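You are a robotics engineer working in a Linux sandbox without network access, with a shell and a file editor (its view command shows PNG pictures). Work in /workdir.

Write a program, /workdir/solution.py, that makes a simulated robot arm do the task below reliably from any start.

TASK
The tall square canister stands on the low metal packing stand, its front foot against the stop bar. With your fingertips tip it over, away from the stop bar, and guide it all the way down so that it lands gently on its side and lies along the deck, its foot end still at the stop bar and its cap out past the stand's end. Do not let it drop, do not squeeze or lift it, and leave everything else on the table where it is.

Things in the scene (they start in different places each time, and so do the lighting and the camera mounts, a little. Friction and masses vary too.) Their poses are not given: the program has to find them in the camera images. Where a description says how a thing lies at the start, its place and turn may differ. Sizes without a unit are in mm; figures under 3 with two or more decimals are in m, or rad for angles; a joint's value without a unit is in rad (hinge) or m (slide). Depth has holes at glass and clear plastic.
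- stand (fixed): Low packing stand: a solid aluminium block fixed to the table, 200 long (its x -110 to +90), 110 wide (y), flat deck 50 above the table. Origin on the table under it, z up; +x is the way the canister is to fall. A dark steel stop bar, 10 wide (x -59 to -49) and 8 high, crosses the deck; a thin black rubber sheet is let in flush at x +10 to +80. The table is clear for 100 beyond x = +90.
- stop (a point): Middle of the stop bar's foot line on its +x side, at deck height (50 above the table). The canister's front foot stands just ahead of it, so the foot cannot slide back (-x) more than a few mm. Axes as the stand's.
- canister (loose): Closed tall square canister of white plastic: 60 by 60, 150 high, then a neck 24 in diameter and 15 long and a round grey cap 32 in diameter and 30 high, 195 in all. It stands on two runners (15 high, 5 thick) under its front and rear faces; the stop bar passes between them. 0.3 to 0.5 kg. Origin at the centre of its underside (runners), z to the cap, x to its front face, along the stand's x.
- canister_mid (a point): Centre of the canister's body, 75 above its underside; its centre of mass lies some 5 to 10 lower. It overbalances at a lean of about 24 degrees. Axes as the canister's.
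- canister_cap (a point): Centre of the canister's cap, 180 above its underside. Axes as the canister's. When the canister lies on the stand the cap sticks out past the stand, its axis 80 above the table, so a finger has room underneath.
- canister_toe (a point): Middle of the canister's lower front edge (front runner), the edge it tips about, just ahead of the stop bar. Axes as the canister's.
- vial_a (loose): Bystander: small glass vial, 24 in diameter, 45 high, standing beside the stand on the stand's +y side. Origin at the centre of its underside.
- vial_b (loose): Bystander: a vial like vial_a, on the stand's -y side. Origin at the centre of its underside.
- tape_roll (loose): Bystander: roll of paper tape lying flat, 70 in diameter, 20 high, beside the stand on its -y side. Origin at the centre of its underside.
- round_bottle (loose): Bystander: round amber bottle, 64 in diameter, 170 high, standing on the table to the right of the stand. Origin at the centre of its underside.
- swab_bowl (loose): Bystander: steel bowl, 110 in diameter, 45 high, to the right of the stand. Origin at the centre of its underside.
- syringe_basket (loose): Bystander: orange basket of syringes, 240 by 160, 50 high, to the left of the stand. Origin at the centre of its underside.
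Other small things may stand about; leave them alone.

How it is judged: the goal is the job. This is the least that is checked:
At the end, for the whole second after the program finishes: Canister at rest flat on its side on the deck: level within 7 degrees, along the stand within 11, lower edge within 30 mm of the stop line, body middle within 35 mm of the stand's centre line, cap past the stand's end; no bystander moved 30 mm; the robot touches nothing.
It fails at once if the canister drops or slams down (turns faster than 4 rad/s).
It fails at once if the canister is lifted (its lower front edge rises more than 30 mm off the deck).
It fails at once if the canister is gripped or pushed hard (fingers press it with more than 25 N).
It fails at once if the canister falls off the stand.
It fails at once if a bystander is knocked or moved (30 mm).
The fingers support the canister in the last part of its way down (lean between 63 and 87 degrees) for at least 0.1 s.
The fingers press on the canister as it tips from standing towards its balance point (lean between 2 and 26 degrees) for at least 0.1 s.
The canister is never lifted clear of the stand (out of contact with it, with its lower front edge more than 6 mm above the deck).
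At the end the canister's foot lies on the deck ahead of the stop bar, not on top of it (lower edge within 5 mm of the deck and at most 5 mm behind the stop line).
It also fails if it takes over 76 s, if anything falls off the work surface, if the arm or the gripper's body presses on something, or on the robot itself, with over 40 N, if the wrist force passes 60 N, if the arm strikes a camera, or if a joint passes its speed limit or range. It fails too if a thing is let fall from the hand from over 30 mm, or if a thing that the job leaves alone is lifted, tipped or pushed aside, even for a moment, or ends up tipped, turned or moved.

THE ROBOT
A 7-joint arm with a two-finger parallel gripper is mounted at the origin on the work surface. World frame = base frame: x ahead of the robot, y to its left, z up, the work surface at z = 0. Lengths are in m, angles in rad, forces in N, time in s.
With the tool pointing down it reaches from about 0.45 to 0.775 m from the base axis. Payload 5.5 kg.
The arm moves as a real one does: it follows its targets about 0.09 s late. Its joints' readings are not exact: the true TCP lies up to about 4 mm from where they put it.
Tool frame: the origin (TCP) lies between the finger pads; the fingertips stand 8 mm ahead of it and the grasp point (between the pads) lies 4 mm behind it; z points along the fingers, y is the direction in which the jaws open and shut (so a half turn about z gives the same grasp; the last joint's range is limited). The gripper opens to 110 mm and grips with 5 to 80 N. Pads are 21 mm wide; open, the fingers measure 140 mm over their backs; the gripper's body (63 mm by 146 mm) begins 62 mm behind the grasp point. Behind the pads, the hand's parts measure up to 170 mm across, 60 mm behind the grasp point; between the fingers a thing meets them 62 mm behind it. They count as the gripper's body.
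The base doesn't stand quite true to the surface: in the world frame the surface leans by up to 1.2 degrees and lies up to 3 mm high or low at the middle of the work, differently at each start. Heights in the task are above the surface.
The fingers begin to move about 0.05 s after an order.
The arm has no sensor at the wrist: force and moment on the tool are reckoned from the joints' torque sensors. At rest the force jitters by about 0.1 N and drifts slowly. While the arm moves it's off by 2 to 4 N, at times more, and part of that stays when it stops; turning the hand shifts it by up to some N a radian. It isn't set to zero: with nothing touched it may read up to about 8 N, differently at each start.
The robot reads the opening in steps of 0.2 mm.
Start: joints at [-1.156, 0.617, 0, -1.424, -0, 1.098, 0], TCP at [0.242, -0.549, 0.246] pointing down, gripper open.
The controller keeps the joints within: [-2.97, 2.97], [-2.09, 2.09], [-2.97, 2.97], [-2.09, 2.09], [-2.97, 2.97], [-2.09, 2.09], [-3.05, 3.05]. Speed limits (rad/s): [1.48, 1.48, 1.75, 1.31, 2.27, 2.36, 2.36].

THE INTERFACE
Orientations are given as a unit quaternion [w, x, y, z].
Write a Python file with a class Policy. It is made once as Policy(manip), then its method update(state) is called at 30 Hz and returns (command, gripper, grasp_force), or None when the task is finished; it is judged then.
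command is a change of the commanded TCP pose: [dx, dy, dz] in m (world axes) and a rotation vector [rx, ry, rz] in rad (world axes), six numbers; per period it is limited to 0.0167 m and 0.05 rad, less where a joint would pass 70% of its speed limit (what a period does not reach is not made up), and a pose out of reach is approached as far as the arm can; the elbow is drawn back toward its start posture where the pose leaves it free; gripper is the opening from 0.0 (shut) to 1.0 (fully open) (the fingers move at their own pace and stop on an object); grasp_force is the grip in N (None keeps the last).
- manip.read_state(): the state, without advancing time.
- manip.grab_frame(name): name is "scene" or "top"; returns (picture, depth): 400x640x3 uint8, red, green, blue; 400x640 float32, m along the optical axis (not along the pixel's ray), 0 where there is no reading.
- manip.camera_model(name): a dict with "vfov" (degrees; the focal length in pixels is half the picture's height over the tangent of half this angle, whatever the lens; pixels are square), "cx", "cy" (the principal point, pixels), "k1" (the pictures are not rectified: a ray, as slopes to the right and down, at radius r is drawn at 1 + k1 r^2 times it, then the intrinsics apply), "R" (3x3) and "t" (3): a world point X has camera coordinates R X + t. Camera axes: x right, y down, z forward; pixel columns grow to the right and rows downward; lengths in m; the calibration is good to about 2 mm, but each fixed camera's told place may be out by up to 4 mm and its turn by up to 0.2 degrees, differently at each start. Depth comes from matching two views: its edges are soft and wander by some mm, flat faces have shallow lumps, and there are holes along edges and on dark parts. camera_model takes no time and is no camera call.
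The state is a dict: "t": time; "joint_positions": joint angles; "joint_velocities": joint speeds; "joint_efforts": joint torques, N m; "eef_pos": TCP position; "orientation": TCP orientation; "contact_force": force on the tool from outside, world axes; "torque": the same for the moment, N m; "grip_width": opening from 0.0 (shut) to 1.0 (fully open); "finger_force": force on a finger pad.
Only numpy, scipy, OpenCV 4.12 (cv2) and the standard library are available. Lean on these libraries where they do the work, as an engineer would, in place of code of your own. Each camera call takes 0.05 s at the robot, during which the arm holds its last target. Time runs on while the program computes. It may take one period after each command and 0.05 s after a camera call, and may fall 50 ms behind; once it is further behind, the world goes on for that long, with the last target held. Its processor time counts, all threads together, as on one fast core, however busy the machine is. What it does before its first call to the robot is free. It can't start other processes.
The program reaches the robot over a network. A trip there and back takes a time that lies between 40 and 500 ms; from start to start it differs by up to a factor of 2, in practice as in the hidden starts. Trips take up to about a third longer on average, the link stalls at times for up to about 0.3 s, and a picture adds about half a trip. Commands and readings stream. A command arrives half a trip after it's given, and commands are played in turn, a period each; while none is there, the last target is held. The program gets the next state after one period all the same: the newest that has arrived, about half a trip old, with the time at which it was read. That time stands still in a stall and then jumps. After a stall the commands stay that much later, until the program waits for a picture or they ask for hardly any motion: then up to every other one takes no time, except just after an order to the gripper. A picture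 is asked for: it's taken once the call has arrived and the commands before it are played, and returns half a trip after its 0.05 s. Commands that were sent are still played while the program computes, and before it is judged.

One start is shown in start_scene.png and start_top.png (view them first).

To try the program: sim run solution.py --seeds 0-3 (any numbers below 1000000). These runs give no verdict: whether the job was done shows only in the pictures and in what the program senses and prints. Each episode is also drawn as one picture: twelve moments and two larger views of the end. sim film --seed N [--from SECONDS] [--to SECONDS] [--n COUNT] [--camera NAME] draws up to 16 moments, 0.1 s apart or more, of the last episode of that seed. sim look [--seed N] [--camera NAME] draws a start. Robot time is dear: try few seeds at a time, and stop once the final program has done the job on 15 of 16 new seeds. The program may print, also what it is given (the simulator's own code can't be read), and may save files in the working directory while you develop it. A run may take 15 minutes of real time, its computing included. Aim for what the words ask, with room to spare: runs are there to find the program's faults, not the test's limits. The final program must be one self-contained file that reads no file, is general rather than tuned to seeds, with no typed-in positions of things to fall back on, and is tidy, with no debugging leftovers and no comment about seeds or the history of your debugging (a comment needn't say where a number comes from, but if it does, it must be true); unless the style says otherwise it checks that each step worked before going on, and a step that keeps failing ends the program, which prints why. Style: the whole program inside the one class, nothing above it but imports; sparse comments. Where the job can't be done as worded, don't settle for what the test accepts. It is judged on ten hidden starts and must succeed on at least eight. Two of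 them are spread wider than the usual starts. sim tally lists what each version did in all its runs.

View /workdir/start_scene.png

View /workdir/start_top.png

```bash
cd /workdir; ls -la; sim --help; sim run --help; nproc; python3 -c "import matplotlib; print(1)"
```

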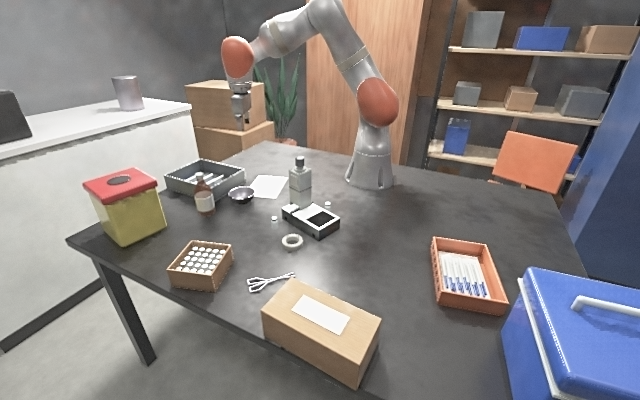

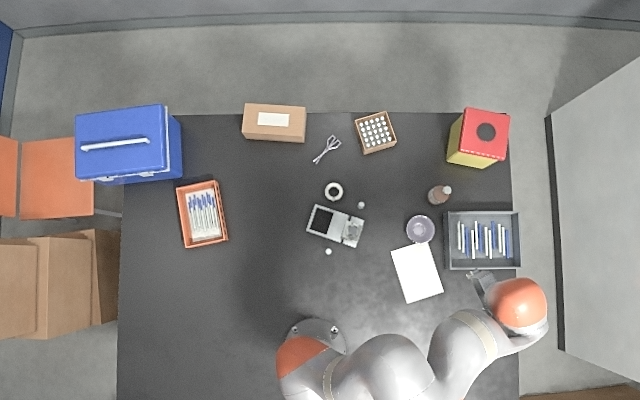

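```text
total 692
drwxr-xr-x  3 agent agent   4096 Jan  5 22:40 .
drwxr-xr-x 23 root  root    4096 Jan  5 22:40 ..
drwxr-xr-x  2 agent agent   4096 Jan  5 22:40 pics
-rw-r--r--  1 agent agent 355917 Jan  1  1970 start_scene.png
-rw-r--r--  1 agent agent 339322 Jan  1  1970 start_top.png
usage: sim [-h] {run,look,film,tally} ...

positional arguments:
  {run,look,film,tally}

options:
  -h, --help            show this help message and exit
usage: sim run [-h] [--seeds SEEDS] [--film] program

positional arguments:
  program

options:
  -h, --help     show this help message and exit
  --seeds SEEDS
  --film
4
Traceback (most recent call last):
  File "<string>", line 1, in <module>
    import matplotlib; print(1)
    ^^^^^^^^^^^^^^^^^
ModuleNotFoundError: No module named 'matplotlib'
```

```bash
cd /workdir; mkdir -p data; cat > probe.py <<'E'
import numpy as np, pickle, time
class Policy:
    def __init__(s, m):
        s.m=m
    def update(s, st):
        d={'st':st}
        for c in ('top','scene'):
            d[c]=[s.m.grab_frame(c) for _ in range(4)]
            d[c+'_m']=s.m.camera_model(c)
        print(st, d['top_m'], d['scene_m'], s.m.read_state()['t'])
        n='data/p_%d.pkl'%int(abs(d['top_m']['t'][0])*1e7)
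        print(n)
        pickle.dump(d,open(n,'wb'))
        return None
E
time sim run probe.py --seeds 0-5; ls data pics; sim look --help; sim film --help
```

```text
seed 0: ran (3.98 s)
  peaks (forces smoothed over 0.04 s; joint_speed as a share of its limit): {'wrist_N': 0.04, 'joint_speed': 0.0}
  printed:
    {'t': 0.0, 'joint_positions': array([-1.15600810e+00,  6.17295647e-01,  1.56807578e-05, -1.42439651e+00,
           -1.71839610e-08,  1.09827652e+00,  1.53621848e-05]), 'joint_velocities': array([-0.00374609, -0.00175421, -0.00276984, -0.00028378,  0.00167736,
            0.00591658,  0.00093256]), 'joint_efforts': array([ -2.42409678, -63.69687803,  -2.84760189,  28.26610043,
            -2.01579447,  -0.69477172,  -0.12527467]), 'eef_pos': array([ 0.24181441, -0.5491374 ,  0.2455141 ]), 'orientation': array([ 6.82567328e-04,  5.46354207e-01,  8.37553832e-01, -4.39828985e-04]), 'contact_force': array([ 2.55925922,  3.77046518, -6.24226966]), 'torque': array([ 0.68971169, -0.73554427, -0.16260124]), 'finger_force': 0.0, 'grip_width': 0.9993846153846154} {'vfov': 54.56709520426675, 'cx': 317.8629839250465, 'cy': 206.9312756700795, 'k1': -0.08679071454732931, 'R': array([[-0.00591695, -0.9999357 , -0.00967425],
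           [-0.99292007,  0.00702265, -0.11857666],
           [ 0.11863697,  0.00890415, -0.99289777]]), 't': array([-0.04429246,  0.56635558,  1.48794717])} {'vfov': 68.92548152433082, 'cx': 317.69117211180327, 'cy': 193.90697293179107, 'k1': -0.020357777222480933, 'R': array([[-0.47428341,  0.88021103,  0.01684594],
           [ 0.45324365,  0.26053578, -0.85246191],
           [-0.75473535, -0.39667323, -0.52251786]]), 't': array([ 0.28360641, -0.11261198,  1.40655408])} 2.5833
    data/p_442924.pkl
seed 1: ran (3.74 s)
  peaks (forces smoothed over 0.04 s; joint_speed as a share of its limit): {'wrist_N': 0.03, 'joint_speed': 0.0}
  printed:
    {'t': 0.0, 'joint_positions': array([-1.15599814e+00,  6.17304583e-01,  1.92568532e-06, -1.42440636e+00,
            2.80843815e-06,  1.09830282e+00, -4.10001833e-06]), 'joint_velocities': array([-0.0035983 ,  0.00012475,  0.00413522,  0.00369365,  0.00171734,
            0.00265793,  0.00161777]), 'joint_efforts': array([  1.83315954, -60.69883545,   0.73413749,  24.00264757,
            -0.3085351 ,   0.73850604,   0.06259533]), 'eef_pos': array([ 0.24180837, -0.54912611,  0.24550521]), 'orientation': array([ 6.62193050e-04,  5.46347127e-01,  8.37558471e-01, -4.29799010e-04]), 'contact_force': array([ 0.24420194, -4.4133101 , -1.63174611]), 'torque': array([-0.2476163 , -0.02884598,  0.02793442]), 'finger_force': 0.0, 'grip_width': 0.9993846153846154} {'vfov': 54.56709520426675, 'cx': 317.8629839250465, 'cy': 206.9312756700795, 'k1': -0.08679071454732931, 'R': array([[-2.01459130e-02, -9.99796200e-01, -1.30389327e-03],
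           [-9.93763705e-01,  2.01673820e-02, -1.09667565e-01],
           [ 1.09671511e-01, -9.13591410e-04, -9.93967467e-01]]), 't': array([-0.02276625,  0.5659433 ,  1.51385978])} {'vfov': 68.92548152433082, 'cx': 317.69117211180327, 'cy': 193.90697293179107, 'k1': -0.020357777222480933, 'R': array([[-0.44156507,  0.89712543,  0.01364764],
           [ 0.42969326,  0.22479912, -0.87454506],
           [-0.78764458, -0.38030425, -0.48475219]]), 't': array([ 0.25774736, -0.10725348,  1.3948019 ])} 2.325
    data/p_227662.pkl
seed 2: ran (3.62 s)
  peaks (forces smoothed over 0.04 s; joint_speed as a share of its limit): {'wrist_N': 0.03, 'joint_speed': 0.0}
  printed:
    {'t': 0.0, 'joint_positions': array([-1.15598501e+00,  6.17305084e-01,  8.26807076e-06, -1.42439740e+00,
           -7.95753188e-06,  1.09831074e+00,  2.45938619e-06]), 'joint_velocities': array([ 0.00244473,  0.0011341 ,  0.0019787 , -0.0033258 ,  0.00187512,
            0.00055225,  0.00046708]), 'joint_efforts': array([-1.23338522e-01, -6.31116004e+01, -2.27564704e-01,  2.67746371e+01,
           -2.72604608e-01, -2.11960942e-02, -7.42249635e-02]), 'eef_pos': array([ 0.24181713, -0.54912428,  0.24550811]), 'orientation': array([ 6.60808931e-04,  5.46340164e-01,  8.37563013e-01, -4.32417950e-04]), 'contact_force': array([-0.20161658, -1.00853383, -5.5748559 ]), 'torque': array([-0.09353443,  0.40034535, -0.07012159]), 'finger_force': 0.0, 'grip_width': 0.9993846153846154} {'vfov': 54.56709520426675, 'cx': 317.8629839250465, 'cy': 206.9312756700795, 'k1': -0.08679071454732931, 'R': array([[ 0.01481001, -0.99985246,  0.00870194],
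           [-0.99192729, -0.01578767, -0.12582127],
           [ 0.12594009, -0.00676828, -0.99201476]]), 't': array([-0.05750311,  0.56759083,  1.50633018])} {'vfov': 68.92548152433082, 'cx': 317.69117211180327, 'cy': 193.90697293179107, 'k1': -0.020357777222480933, 'R': array([[-0.47565911,  0.87955338, -0.01158745],
           [ 0.45679143,  0.23573057, -0.85777194],
           [-0.75172469, -0.41330008, -0.51389983]]), 't': array([ 0.30915078, -0.12401022,  1.41138404])} 2.2417
    data/p_575031.pkl
seed 3: ran (2.98 s)
  peaks (forces smoothed over 0.04 s; joint_speed as a share of its limit): {'wrist_N': 0.03, 'joint_speed': 0.0}
  printed:
    {'t': 0.0, 'joint_positions': array([-1.15599436e+00,  6.17303179e-01, -1.58204477e-06, -1.42439854e+00,
            1.58741276e-05,  1.09829758e+00,  5.55704865e-06]), 'joint_velocities': array([ 2.99201574e-04,  2.30400389e-03, -8.03188235e-04, -1.39605122e-03,
            6.63127691e-05, -1.53205987e-03, -1.03193951e-04]), 'joint_efforts': array([-2.36368739e+00, -5.94106811e+01, -2.11043615e+00,  2.41909527e+01,
           -1.09715717e+00,  3.08532141e-02, -4.16262369e-02]), 'eef_pos': array([ 0.24181368, -0.54912943,  0.24550885]), 'orientation': array([ 6.70878883e-04,  5.46353269e-01,  8.37554458e-01, -4.29723867e-04]), 'contact_force': array([2.02862438, 0.53708607, 1.25442823]), 'torque': array([ 0.08316012, -0.12171564, -0.08901533]), 'finger_force': 0.0, 'grip_width': 0.9993846153846154} {'vfov': 54.56709520426675, 'cx': 317.8629839250465, 'cy': 206.9312756700795, 'k1': -0.08679071454732931, 'R': array([[ 0.0234288 , -0.99965635, -0.0117589 ],
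           [-0.99276669, -0.02187872, -0.11804921],
           [ 0.11775138,  0.0144396 , -0.99293812]]), 't': array([-0.03262076,  0.54279415,  1.50988377])} {'vfov': 68.92548152433082, 'cx': 317.69117211180327, 'cy': 193.90697293179107, 'k1': -0.020357777222480933, 'R': array([[-0.46559219,  0.88493555, -0.01062934],
           [ 0.47158356,  0.23791567, -0.84912018],
           [-0.74888775, -0.40035635, -0.52809273]]), 't': array([ 0.29830323, -0.13410988,  1.40331295])} 1.6167
    data/p_326207.pkl
seed 4: ran (4.0 s)
  peaks (forces smoothed over 0.04 s; joint_speed as a share of its limit): {'wrist_N': 0.04, 'joint_speed': 0.0}
  printed:
    {'t': 0.0, 'joint_positions': array([-1.15599606e+00,  6.17305045e-01,  5.28817147e-06, -1.42439056e+00,
            4.82767978e-06,  1.09829695e+00, -1.60109897e-05]), 'joint_velocities': array([-1.01632824e-03, -1.91370536e-03, -1.54927116e-03,  3.29498321e-04,
            1.30007820e-03, -9.11786911e-04,  7.54582626e-05]), 'joint_efforts': array([  4.29559823, -61.11762441,   3.13350277,  26.04472725,
             0.70565184,  -0.42375828,  -0.23336825]), 'eef_pos': array([ 0.24181521, -0.54913269,  0.24551058]), 'orientation': array([ 6.72096657e-04,  5.46340502e-01,  8.37562783e-01, -4.34026942e-04]), 'contact_force': array([-5.66713619, -0.96998641, -1.42912008]), 'torque': array([-0.09835042,  0.92801749, -0.2123409 ]), 'finger_force': 0.0, 'grip_width': 0.9993846153846154} {'vfov': 54.56709520426675, 'cx': 317.8629839250465, 'cy': 206.9312756700795, 'k1': -0.08679071454732931, 'R': array([[ 0.01317943, -0.99988435, -0.00758861],
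           [-0.99308411, -0.01220358, -0.11676906],
           [ 0.11666295,  0.00907508, -0.9931301 ]]), 't': array([-0.03496112,  0.56962793,  1.51760652])} {'vfov': 68.92548152433082, 'cx': 317.69117211180327, 'cy': 193.90697293179107, 'k1': -0.020357777222480933, 'R': array([[-0.45285837,  0.89156614, -0.00539618],
           [ 0.43040403,  0.21330917, -0.87706988],
           [-0.78081475, -0.39951097, -0.4803325 ]]), 't': array([ 0.25656454, -0.09104201,  1.42802475])} 2.6
    data/p_349611.pkl
seed 5: ran (4.07 s)
  peaks (forces smoothed over 0.04 s; joint_speed as a share of its limit): {'wrist_N': 0.03, 'joint_speed': 0.0}
  printed:
    {'t': 0.0, 'joint_positions': array([-1.15599387e+00,  6.17294714e-01,  2.83458980e-06, -1.42441356e+00,
            6.64388433e-06,  1.09828455e+00, -1.89441254e-05]), 'joint_velocities': array([-0.00172317, -0.00367489,  0.00110425, -0.00073109,  0.00183144,
           -0.00452397, -0.00209347]), 'joint_efforts': array([ -0.0772761 , -59.1691043 ,  -0.31501438,  22.98020919,
            -0.07746557,   1.55412942,   0.56716377]), 'eef_pos': array([ 0.2418132 , -0.54912712,  0.24550857]), 'orientation': array([ 6.72036436e-04,  5.46339537e-01,  8.37563413e-01, -4.33871017e-04]), 'contact_force': array([ 0.38506938, -4.26099672, -1.00589558]), 'torque': array([-1.12755927, -0.2217759 ,  0.51598723]), 'finger_force': 0.0, 'grip_width': 0.9993846153846154} {'vfov': 54.56709520426675, 'cx': 317.8629839250465, 'cy': 206.9312756700795, 'k1': -0.08679071454732931, 'R': array([[-0.01480363, -0.99988402, -0.00357868],
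           [-0.99331608,  0.01511595, -0.11443194],
           [ 0.11447277,  0.00186075, -0.99342464]]), 't': array([-0.03755359,  0.55559729,  1.50119205])} {'vfov': 68.92548152433082, 'cx': 317.69117211180327, 'cy': 193.90697293179107, 'k1': -0.020357777222480933, 'R': array([[-0.48371058,  0.87450058,  0.03567642],
           [ 0.4319604 ,  0.27398432, -0.85926876],
           [-0.76120581, -0.4002266 , -0.51027873]]), 't': array([ 0.30337318, -0.0966965 ,  1.3977708 ])} 2.6917
    data/p_375535.pkl
6 run
data:
p_227662.pkl
p_326207.pkl
p_349611.pkl
p_375535.pkl
p_442924.pkl
p_575031.pkl

pics:
usage: sim look [-h] [--seed SEED] [--camera CAMERA]

options:
  -h, --help       show this help message and exit
  --seed SEED
  --camera CAMERA
usage: sim film [-h] [--seed SEED] [--from START] [--to STOP] [--n N]
                [--camera CAMERA]

options:
  -h, --help       show this help message and exit
  --seed SEED
  --from START
  --to STOP
  --n N
  --camera CAMERA

real	0m12.199s
user	0m0.032s
sys	0m0.008s
```

```bash
cd /workdir; i=0; for n in 442924 227662 575031 326207 349611 375535; do mv data/p_$n.pkl data/s$i.pkl; i=$((i+1)); done
cat > v.py <<'E'
import numpy as np, pickle, cv2
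def proj(m,X):
    c=np.atleast_2d(X)@m['R'].T+m['t']; s=c[:,:2]/c[:,2:]; s=s*(1+m['k1']*(s**2).sum(1,keepdims=True))
    return s*200/np.tan(np.radians(m['vfov']/2))+[m['cx'],m['cy']]
def cloud(m,d):
    f=200/np.tan(np.radians(m['vfov']/2)); u,v=np.meshgrid(np.arange(640),np.arange(400))
    q=np.stack([(u-m['cx'])/f,(v-m['cy'])/f],-1); s=q.copy()
    for _ in range(10): s=q/(1+m['k1']*(s**2).sum(-1,keepdims=True))
    return (np.dstack([s,np.ones_like(d)])*d[...,None]-m['t'])@m['R']
if __name__=='__main__':
  for k in (0,1):
    rows=[]
    for i in range(3*k,3*k+3):
        D=pickle.load(open(f'data/s{i}.pkl','rb')); row=[]
        for c in ('top','scene'):
            m=D[c+'_m']; im,d=D[c][0]; P=cloud(m,d)
            u,v=proj(m,[.58,0,.08])[0].astype(int); sl=np.s_[v-60:v+60,u-60:u+60]
            h=cv2.applyColorMap(np.clip((P[...,2]+.02)/.28*255,0,255).astype('u1'),cv2.COLORMAP_TURBO); h[d==0]=0
            row+=[cv2.resize(a[sl],None,fx=4,fy=4,interpolation=cv2.INTER_NEAREST) for a in (im[...,::-1],h)]
            d2=D[c][1][1]; ok=(d>0)&(d2>0); print(c,np.std((d-d2)[sl][ok[sl]]),np.median(abs(d-d2)[sl][ok[sl]]), -m['R'].T@m['t'])
        rows.append(np.hstack(row))
    cv2.imwrite(f'pics/v{k}.png',np.vstack(rows))
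E
python3 v.py
```

View /workdir/pics/v0.png

View /workdir/pics/v1.png

```text
top 0.005538524 0.0035547018 [ 0.3855582  -0.06151583  1.54410748]
scene 0.0043020193 0.0020834804 [1.24712656 0.3376483  0.63417458]
top 0.005747964 0.003703475 [ 0.39592797 -0.03279216  1.56676331]
scene 0.0041940296 0.0021452904 [1.25850649 0.32332787 0.57881763]
top 0.005549421 0.0035682917 [ 0.3741531  -0.03833843  1.56621716]
scene 0.0043356493 0.0022099316 [1.26466941 0.34064353 0.6225198 ]
top 0.005525101 0.0036776066 [ 0.36184133 -0.04253602  1.56291399]
scene 0.0038144724 0.0021676421 [1.25305554 0.32975296 0.63037473]
top 0.005744686 0.0037574768 [ 0.38910077 -0.04177798  1.57343033]
scene 0.0038874252 0.0021871924 [1.27039503 0.36118739 0.60746096]
top 0.005630399 0.0035992265 [ 0.37948219 -0.04874096  1.55476486]
scene 0.0037170516 0.0020745397 [1.25250513 0.32061835 0.61934116]
```

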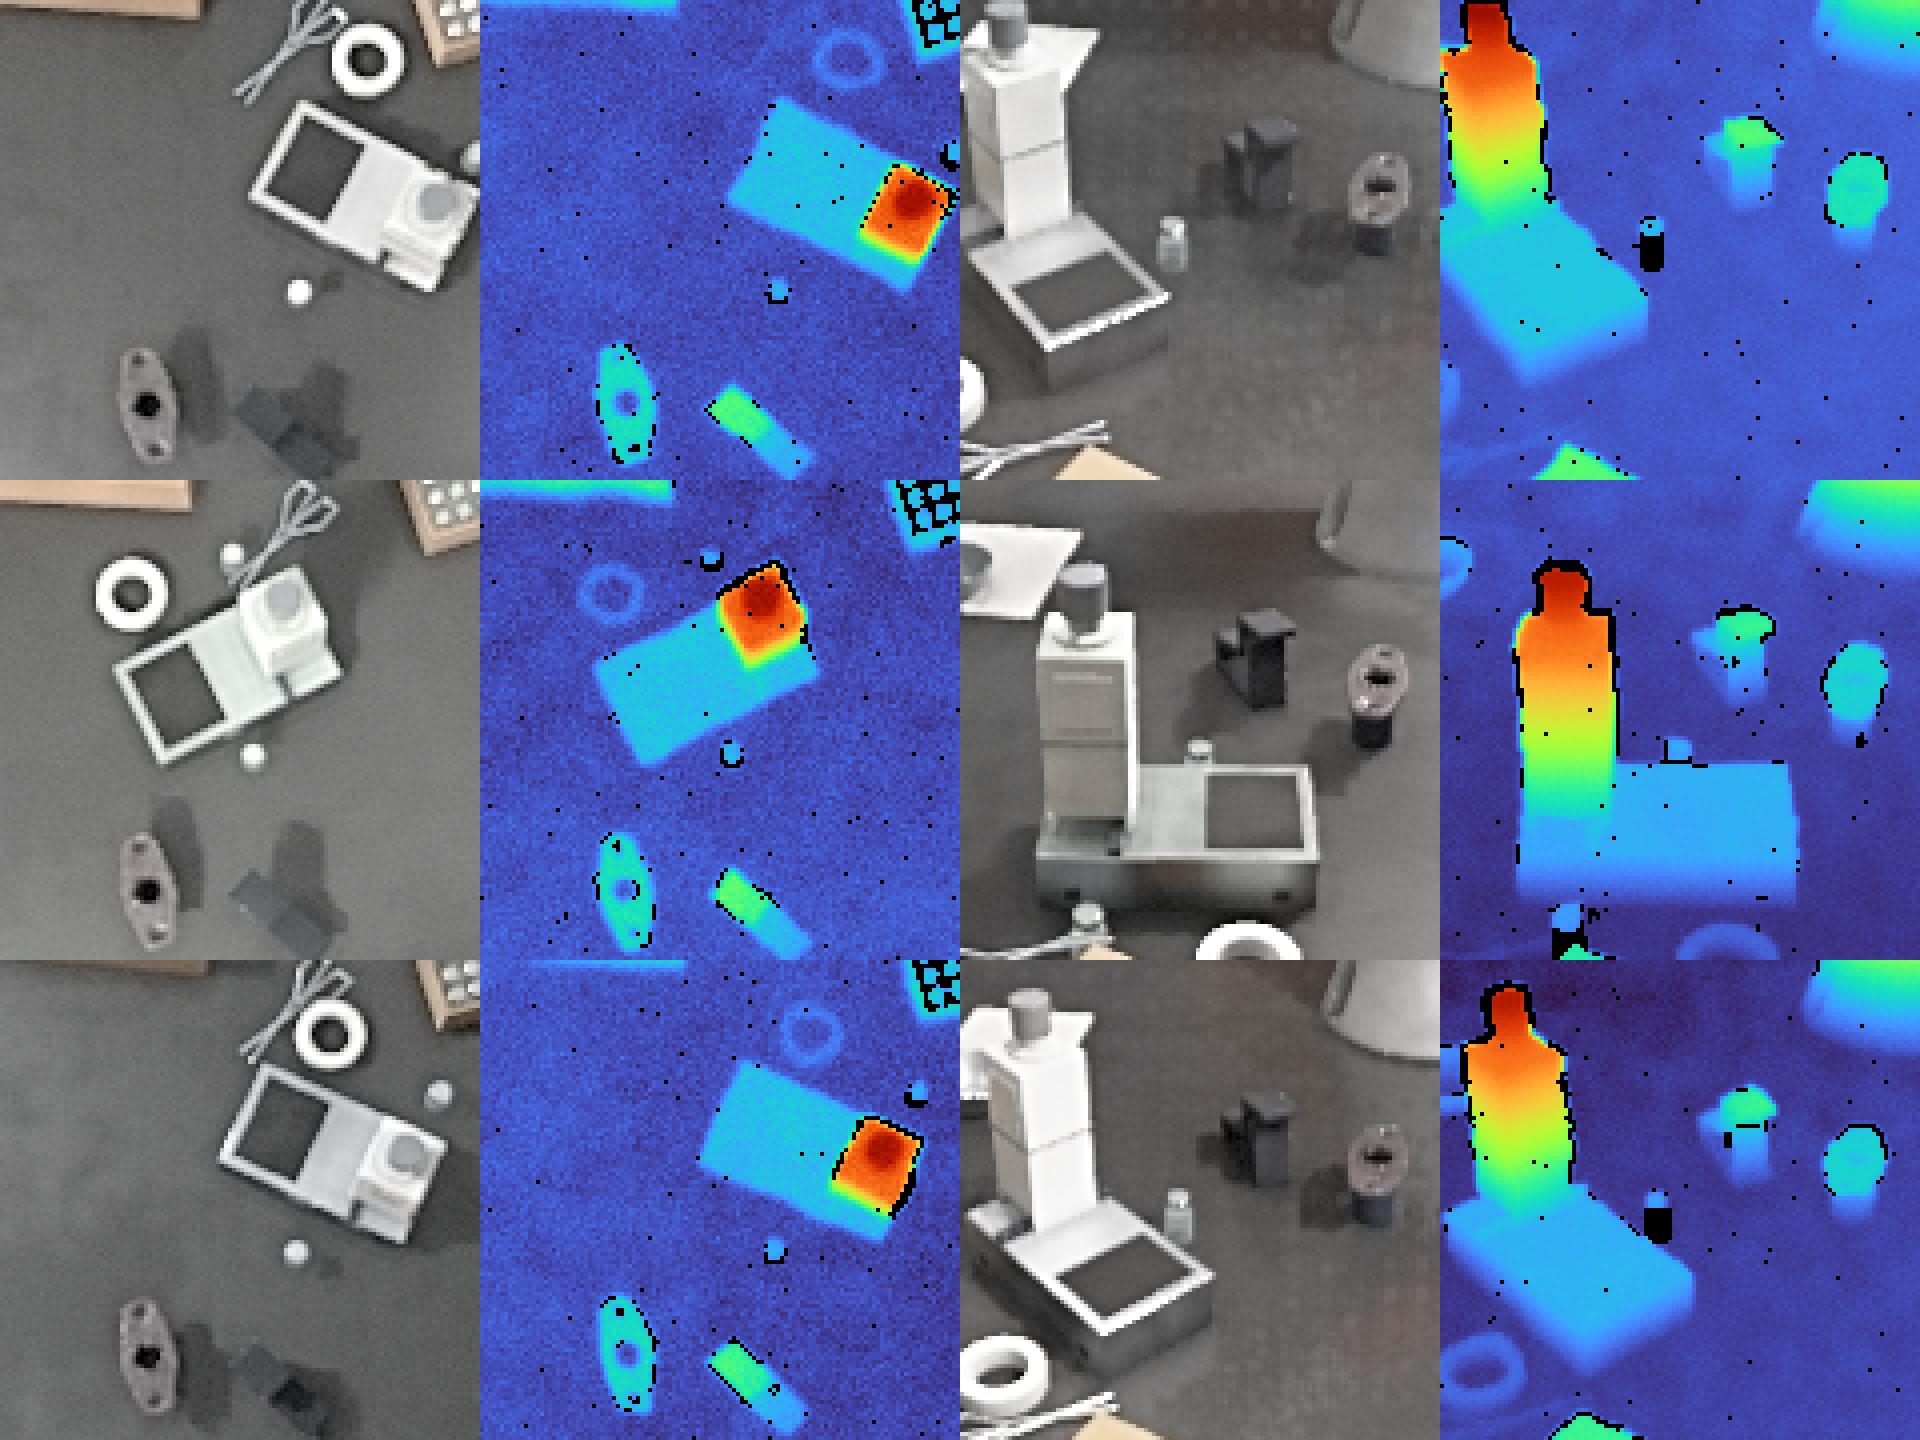

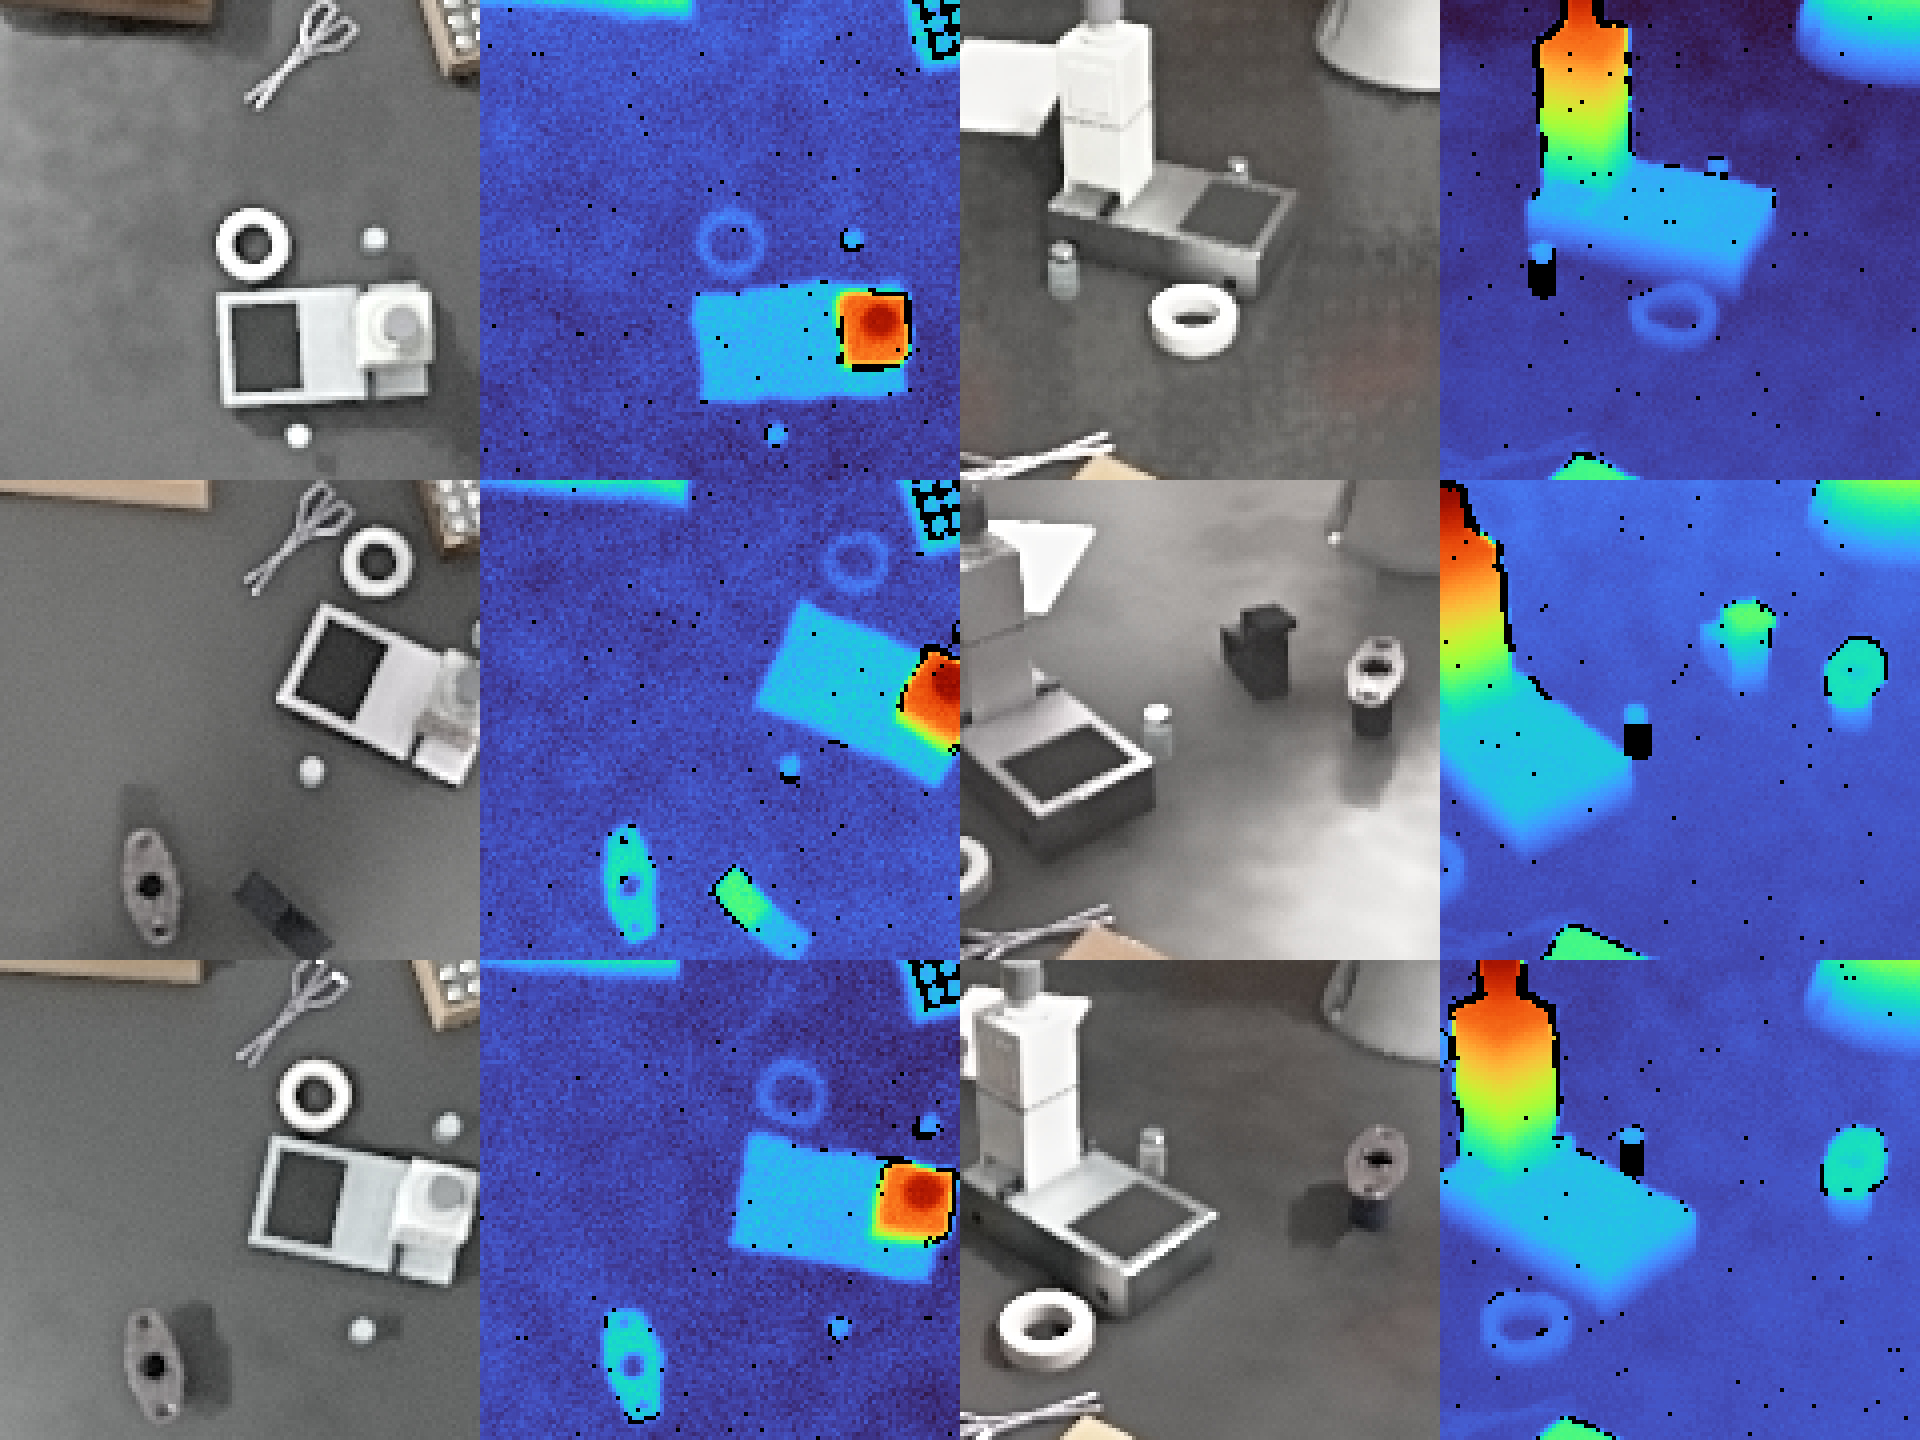

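```bash
cd /workdir; cat > f.py <<'E'
from v import *
from scipy.optimize import least_squares
from scipy import ndimage
from scipy.spatial.transform import Rotation as Ro
import time
np.set_printoptions(precision=1,suppress=True,linewidth=150)
def ext(q): return np.linalg.norm(np.maximum(q,0),axis=1)+np.minimum(q.max(1),0)
def box(p,lo,hi): return ext(np.maximum(np.array(lo)-p,p-np.array(hi)))
def cyl(p,r,a,b): return ext(np.c_[np.hypot(p[:,0],p[:,1])-r,np.maximum(a-p[:,2],p[:,2]-b)])
def can(p): return np.minimum.reduce([box(p,[-.03,-.03,0],[.03,.03,.15]),cyl(p,.012,.15,.165),cyl(p,.016,.165,.195)])
def stand(p): return box(p,[-.11,-.055,-.05],[.09,.055,.05])
def fr(pl,yaw):
    n=np.array([-pl[0],-pl[1],1]);n/=np.linalg.norm(n);y=np.cross(n,[np.cos(yaw),np.sin(yaw),0]);y/=np.linalg.norm(y);return np.c_[np.cross(y,n),y,n]
rows=[]
for i in range(6):
    D=pickle.load(open(f'data/s{i}.pkl','rb')); row=[]
    for c in ('top','scene'):
        m=D[c+'_m']; ds=np.array([d for _,d in D[c]]); n=(ds>0).sum(0); d=ds.sum(0)/np.maximum(n,1)
        P=cloud(m,d)[n>=3]; P=P[(np.hypot(P[:,0]-.6,P[:,1]+.12)<.3)]
        T=P[abs(P[:,2])<.025][::3]; A=np.c_[T[:,:2],np.ones(len(T))]
        pl=least_squares(lambda x:A@x-T[:,2],[0,0,0],loss='cauchy',f_scale=.002).x
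        h=P[:,2]-P[:,:2]@pl[:2]-pl[2]
        if c=='top':
            cap=np.median(P[(h>.22)&(h<.26)],0); dk=P[(abs(h-.05)<.008)&(np.hypot(*(P-cap)[:,:2].T)<.18)]; v=np.median(dk,0)-cap; yaw=np.arctan2(v[1],v[0])
            o0=cap+.073*fr(pl,yaw)[:,0]; o0[2]=0
        L=(P-o0)@fr(pl,yaw)
        S=P[(stand(L)<.015)&(h>.025)&(h<.06)&(can(L-[-.073,0,.05])>.015)]
        xs=least_squares(lambda x:stand((S-x[:3])@fr(pl,x[3])),[*o0,yaw],loss='soft_l1',f_scale=.002,x_scale=[1,1,1,10]).x
        C=P[(can(L-[-.073,0,.05])<.02)&(h>.075)]
        xc=least_squares(lambda x:can((C-x[:3])@fr(pl,x[3])),[*cap[:2],.05,yaw],loss='soft_l1',f_scale=.002,x_scale=[1,1,1,10]).x
        print(i,c[:3],'tilt',np.degrees(pl[:2])*10,'tz %.1f'%(1e3*(xs[:2]@pl[:2]+pl[2])),'stand',xs[:3]*1e3,'%.1f'%np.degrees(xs[3]),'can',xc[:3]*1e3,'%.1f'%np.degrees(xc[3]),'rel',(xc[:3]-xs[:3])@fr(pl,xs[3])*1e3)
        u,v=proj(m,xs[:3]+[0,-.02,.1])[0].astype(int)-55; K=5
        im=cv2.resize(np.mean([a for a,_ in D[c]],0).astype('u1')[v:v+110,u:u+110,::-1],None,fx=K,fy=K,interpolation=cv2.INTER_CUBIC)
        def poly(x,pts,col): cv2.polylines(im,[np.round((proj(m,np.array(pts)@fr(pl,x[3]).T+x[:3])-[u,v]+.5)*K-.5).astype('i4')],True,col,1,cv2.LINE_AA)
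        poly(xs,[[-.11,-.055,.05],[.09,-.055,.05],[.09,.055,.05],[-.11,.055,.05]],(0,0,255))
        for z in (0,.15): poly(xc,[[-.03,-.03,z],[.03,-.03,z],[.03,.03,z],[-.03,.03,z]],(0,200,0))
        poly(xc,[[.016*np.cos(a),.016*np.sin(a),.195] for a in np.arange(0,6.28,.3)],(255,0,0))
        row.append(im)
    rows.append(np.vstack(row))
cv2.imwrite('pics/f.png',np.hstack(rows[:4]))
E
python3 f.py
```

View /workdir/pics/f.png

```text
0 top tilt [-0.9  7.6] tz 2.3 stand [ 638.8 -109.9    2.2] 62.3 can [ 595.9 -167.4   51.9] 62.7 rel [-70.3  11.6  50.4]
0 sce tilt [-3.6  7.1] tz 5.7 stand [ 629.6 -112.3    5.3] 61.9 can [ 587.  -173.1   55.1] 63.1 rel [-73.3   9.5  50.3]
1 top tilt [-10.3   2.6] tz 2.8 stand [637.9  27.2   2.5] 116.7 can [670.3 -36.6  51.3] 115.5 rel [-70.9   0.4  49.6]
1 sce tilt [-10.5   0.1] tz -5.9 stand [636.1  17.5  -5.7] 115.9 can [670.3 -46.8  44.2] 115.9 rel [-72.4  -1.9  50.5]
2 top tilt [3.2 8. ] tz 2.1 stand [643.1 -78.1   1.9] 66.7 can [ 608.4 -140.6   50.9] 62.4 rel [-70.3   7.1  50.1]
2 sce tilt [1.2 9.8] tz -4.3 stand [632.8 -75.8  -3.8] 66.7 can [ 598.1 -142.    44.8] 66.2 rel [-73.7   5.9  49.8]
3 top tilt [11.1  2.5] tz -0.6 stand [492.2 -67.   -1.5] 94.0 can [ 498.2 -138.8   47.6] 92.6 rel [-71.9  -1.9  49.4]
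3 sce tilt [10.3  2.5] tz -4.3 stand [486.7 -67.4  -4.3] 94.8 can [ 493.8 -139.5   46.1] 94.8 rel [-72.3  -1.9  50.6]
4 top tilt [-8.5 -2.2] tz 2.3 stand [ 623.5 -136.5    2.8] 66.6 can [ 597.1 -202.    53.6] 58.3 rel [-71.1  -1.2  50.1]
4 sce tilt [-9.2 -1.1] tz 5.3 stand [ 623.1 -134.     5.7] 66.0 can [ 597.5 -201.9   56. ] 66.3 rel [-72.9  -3.6  49.8]
5 top tilt [-0.5  9.8] tz -3.8 stand [ 581.3 -102.8   -4. ] 79.2 can [ 567.7 -173.7   45.6] 79.9 rel [-71.3   0.2  50.8]
5 sce tilt [-2.2  8.4] tz 2.3 stand [ 581.7 -103.2    2.2] 77.5 can [ 569.8 -175.2   51.5] 77.3 rel [-72.2  -3.7  50.2]
```

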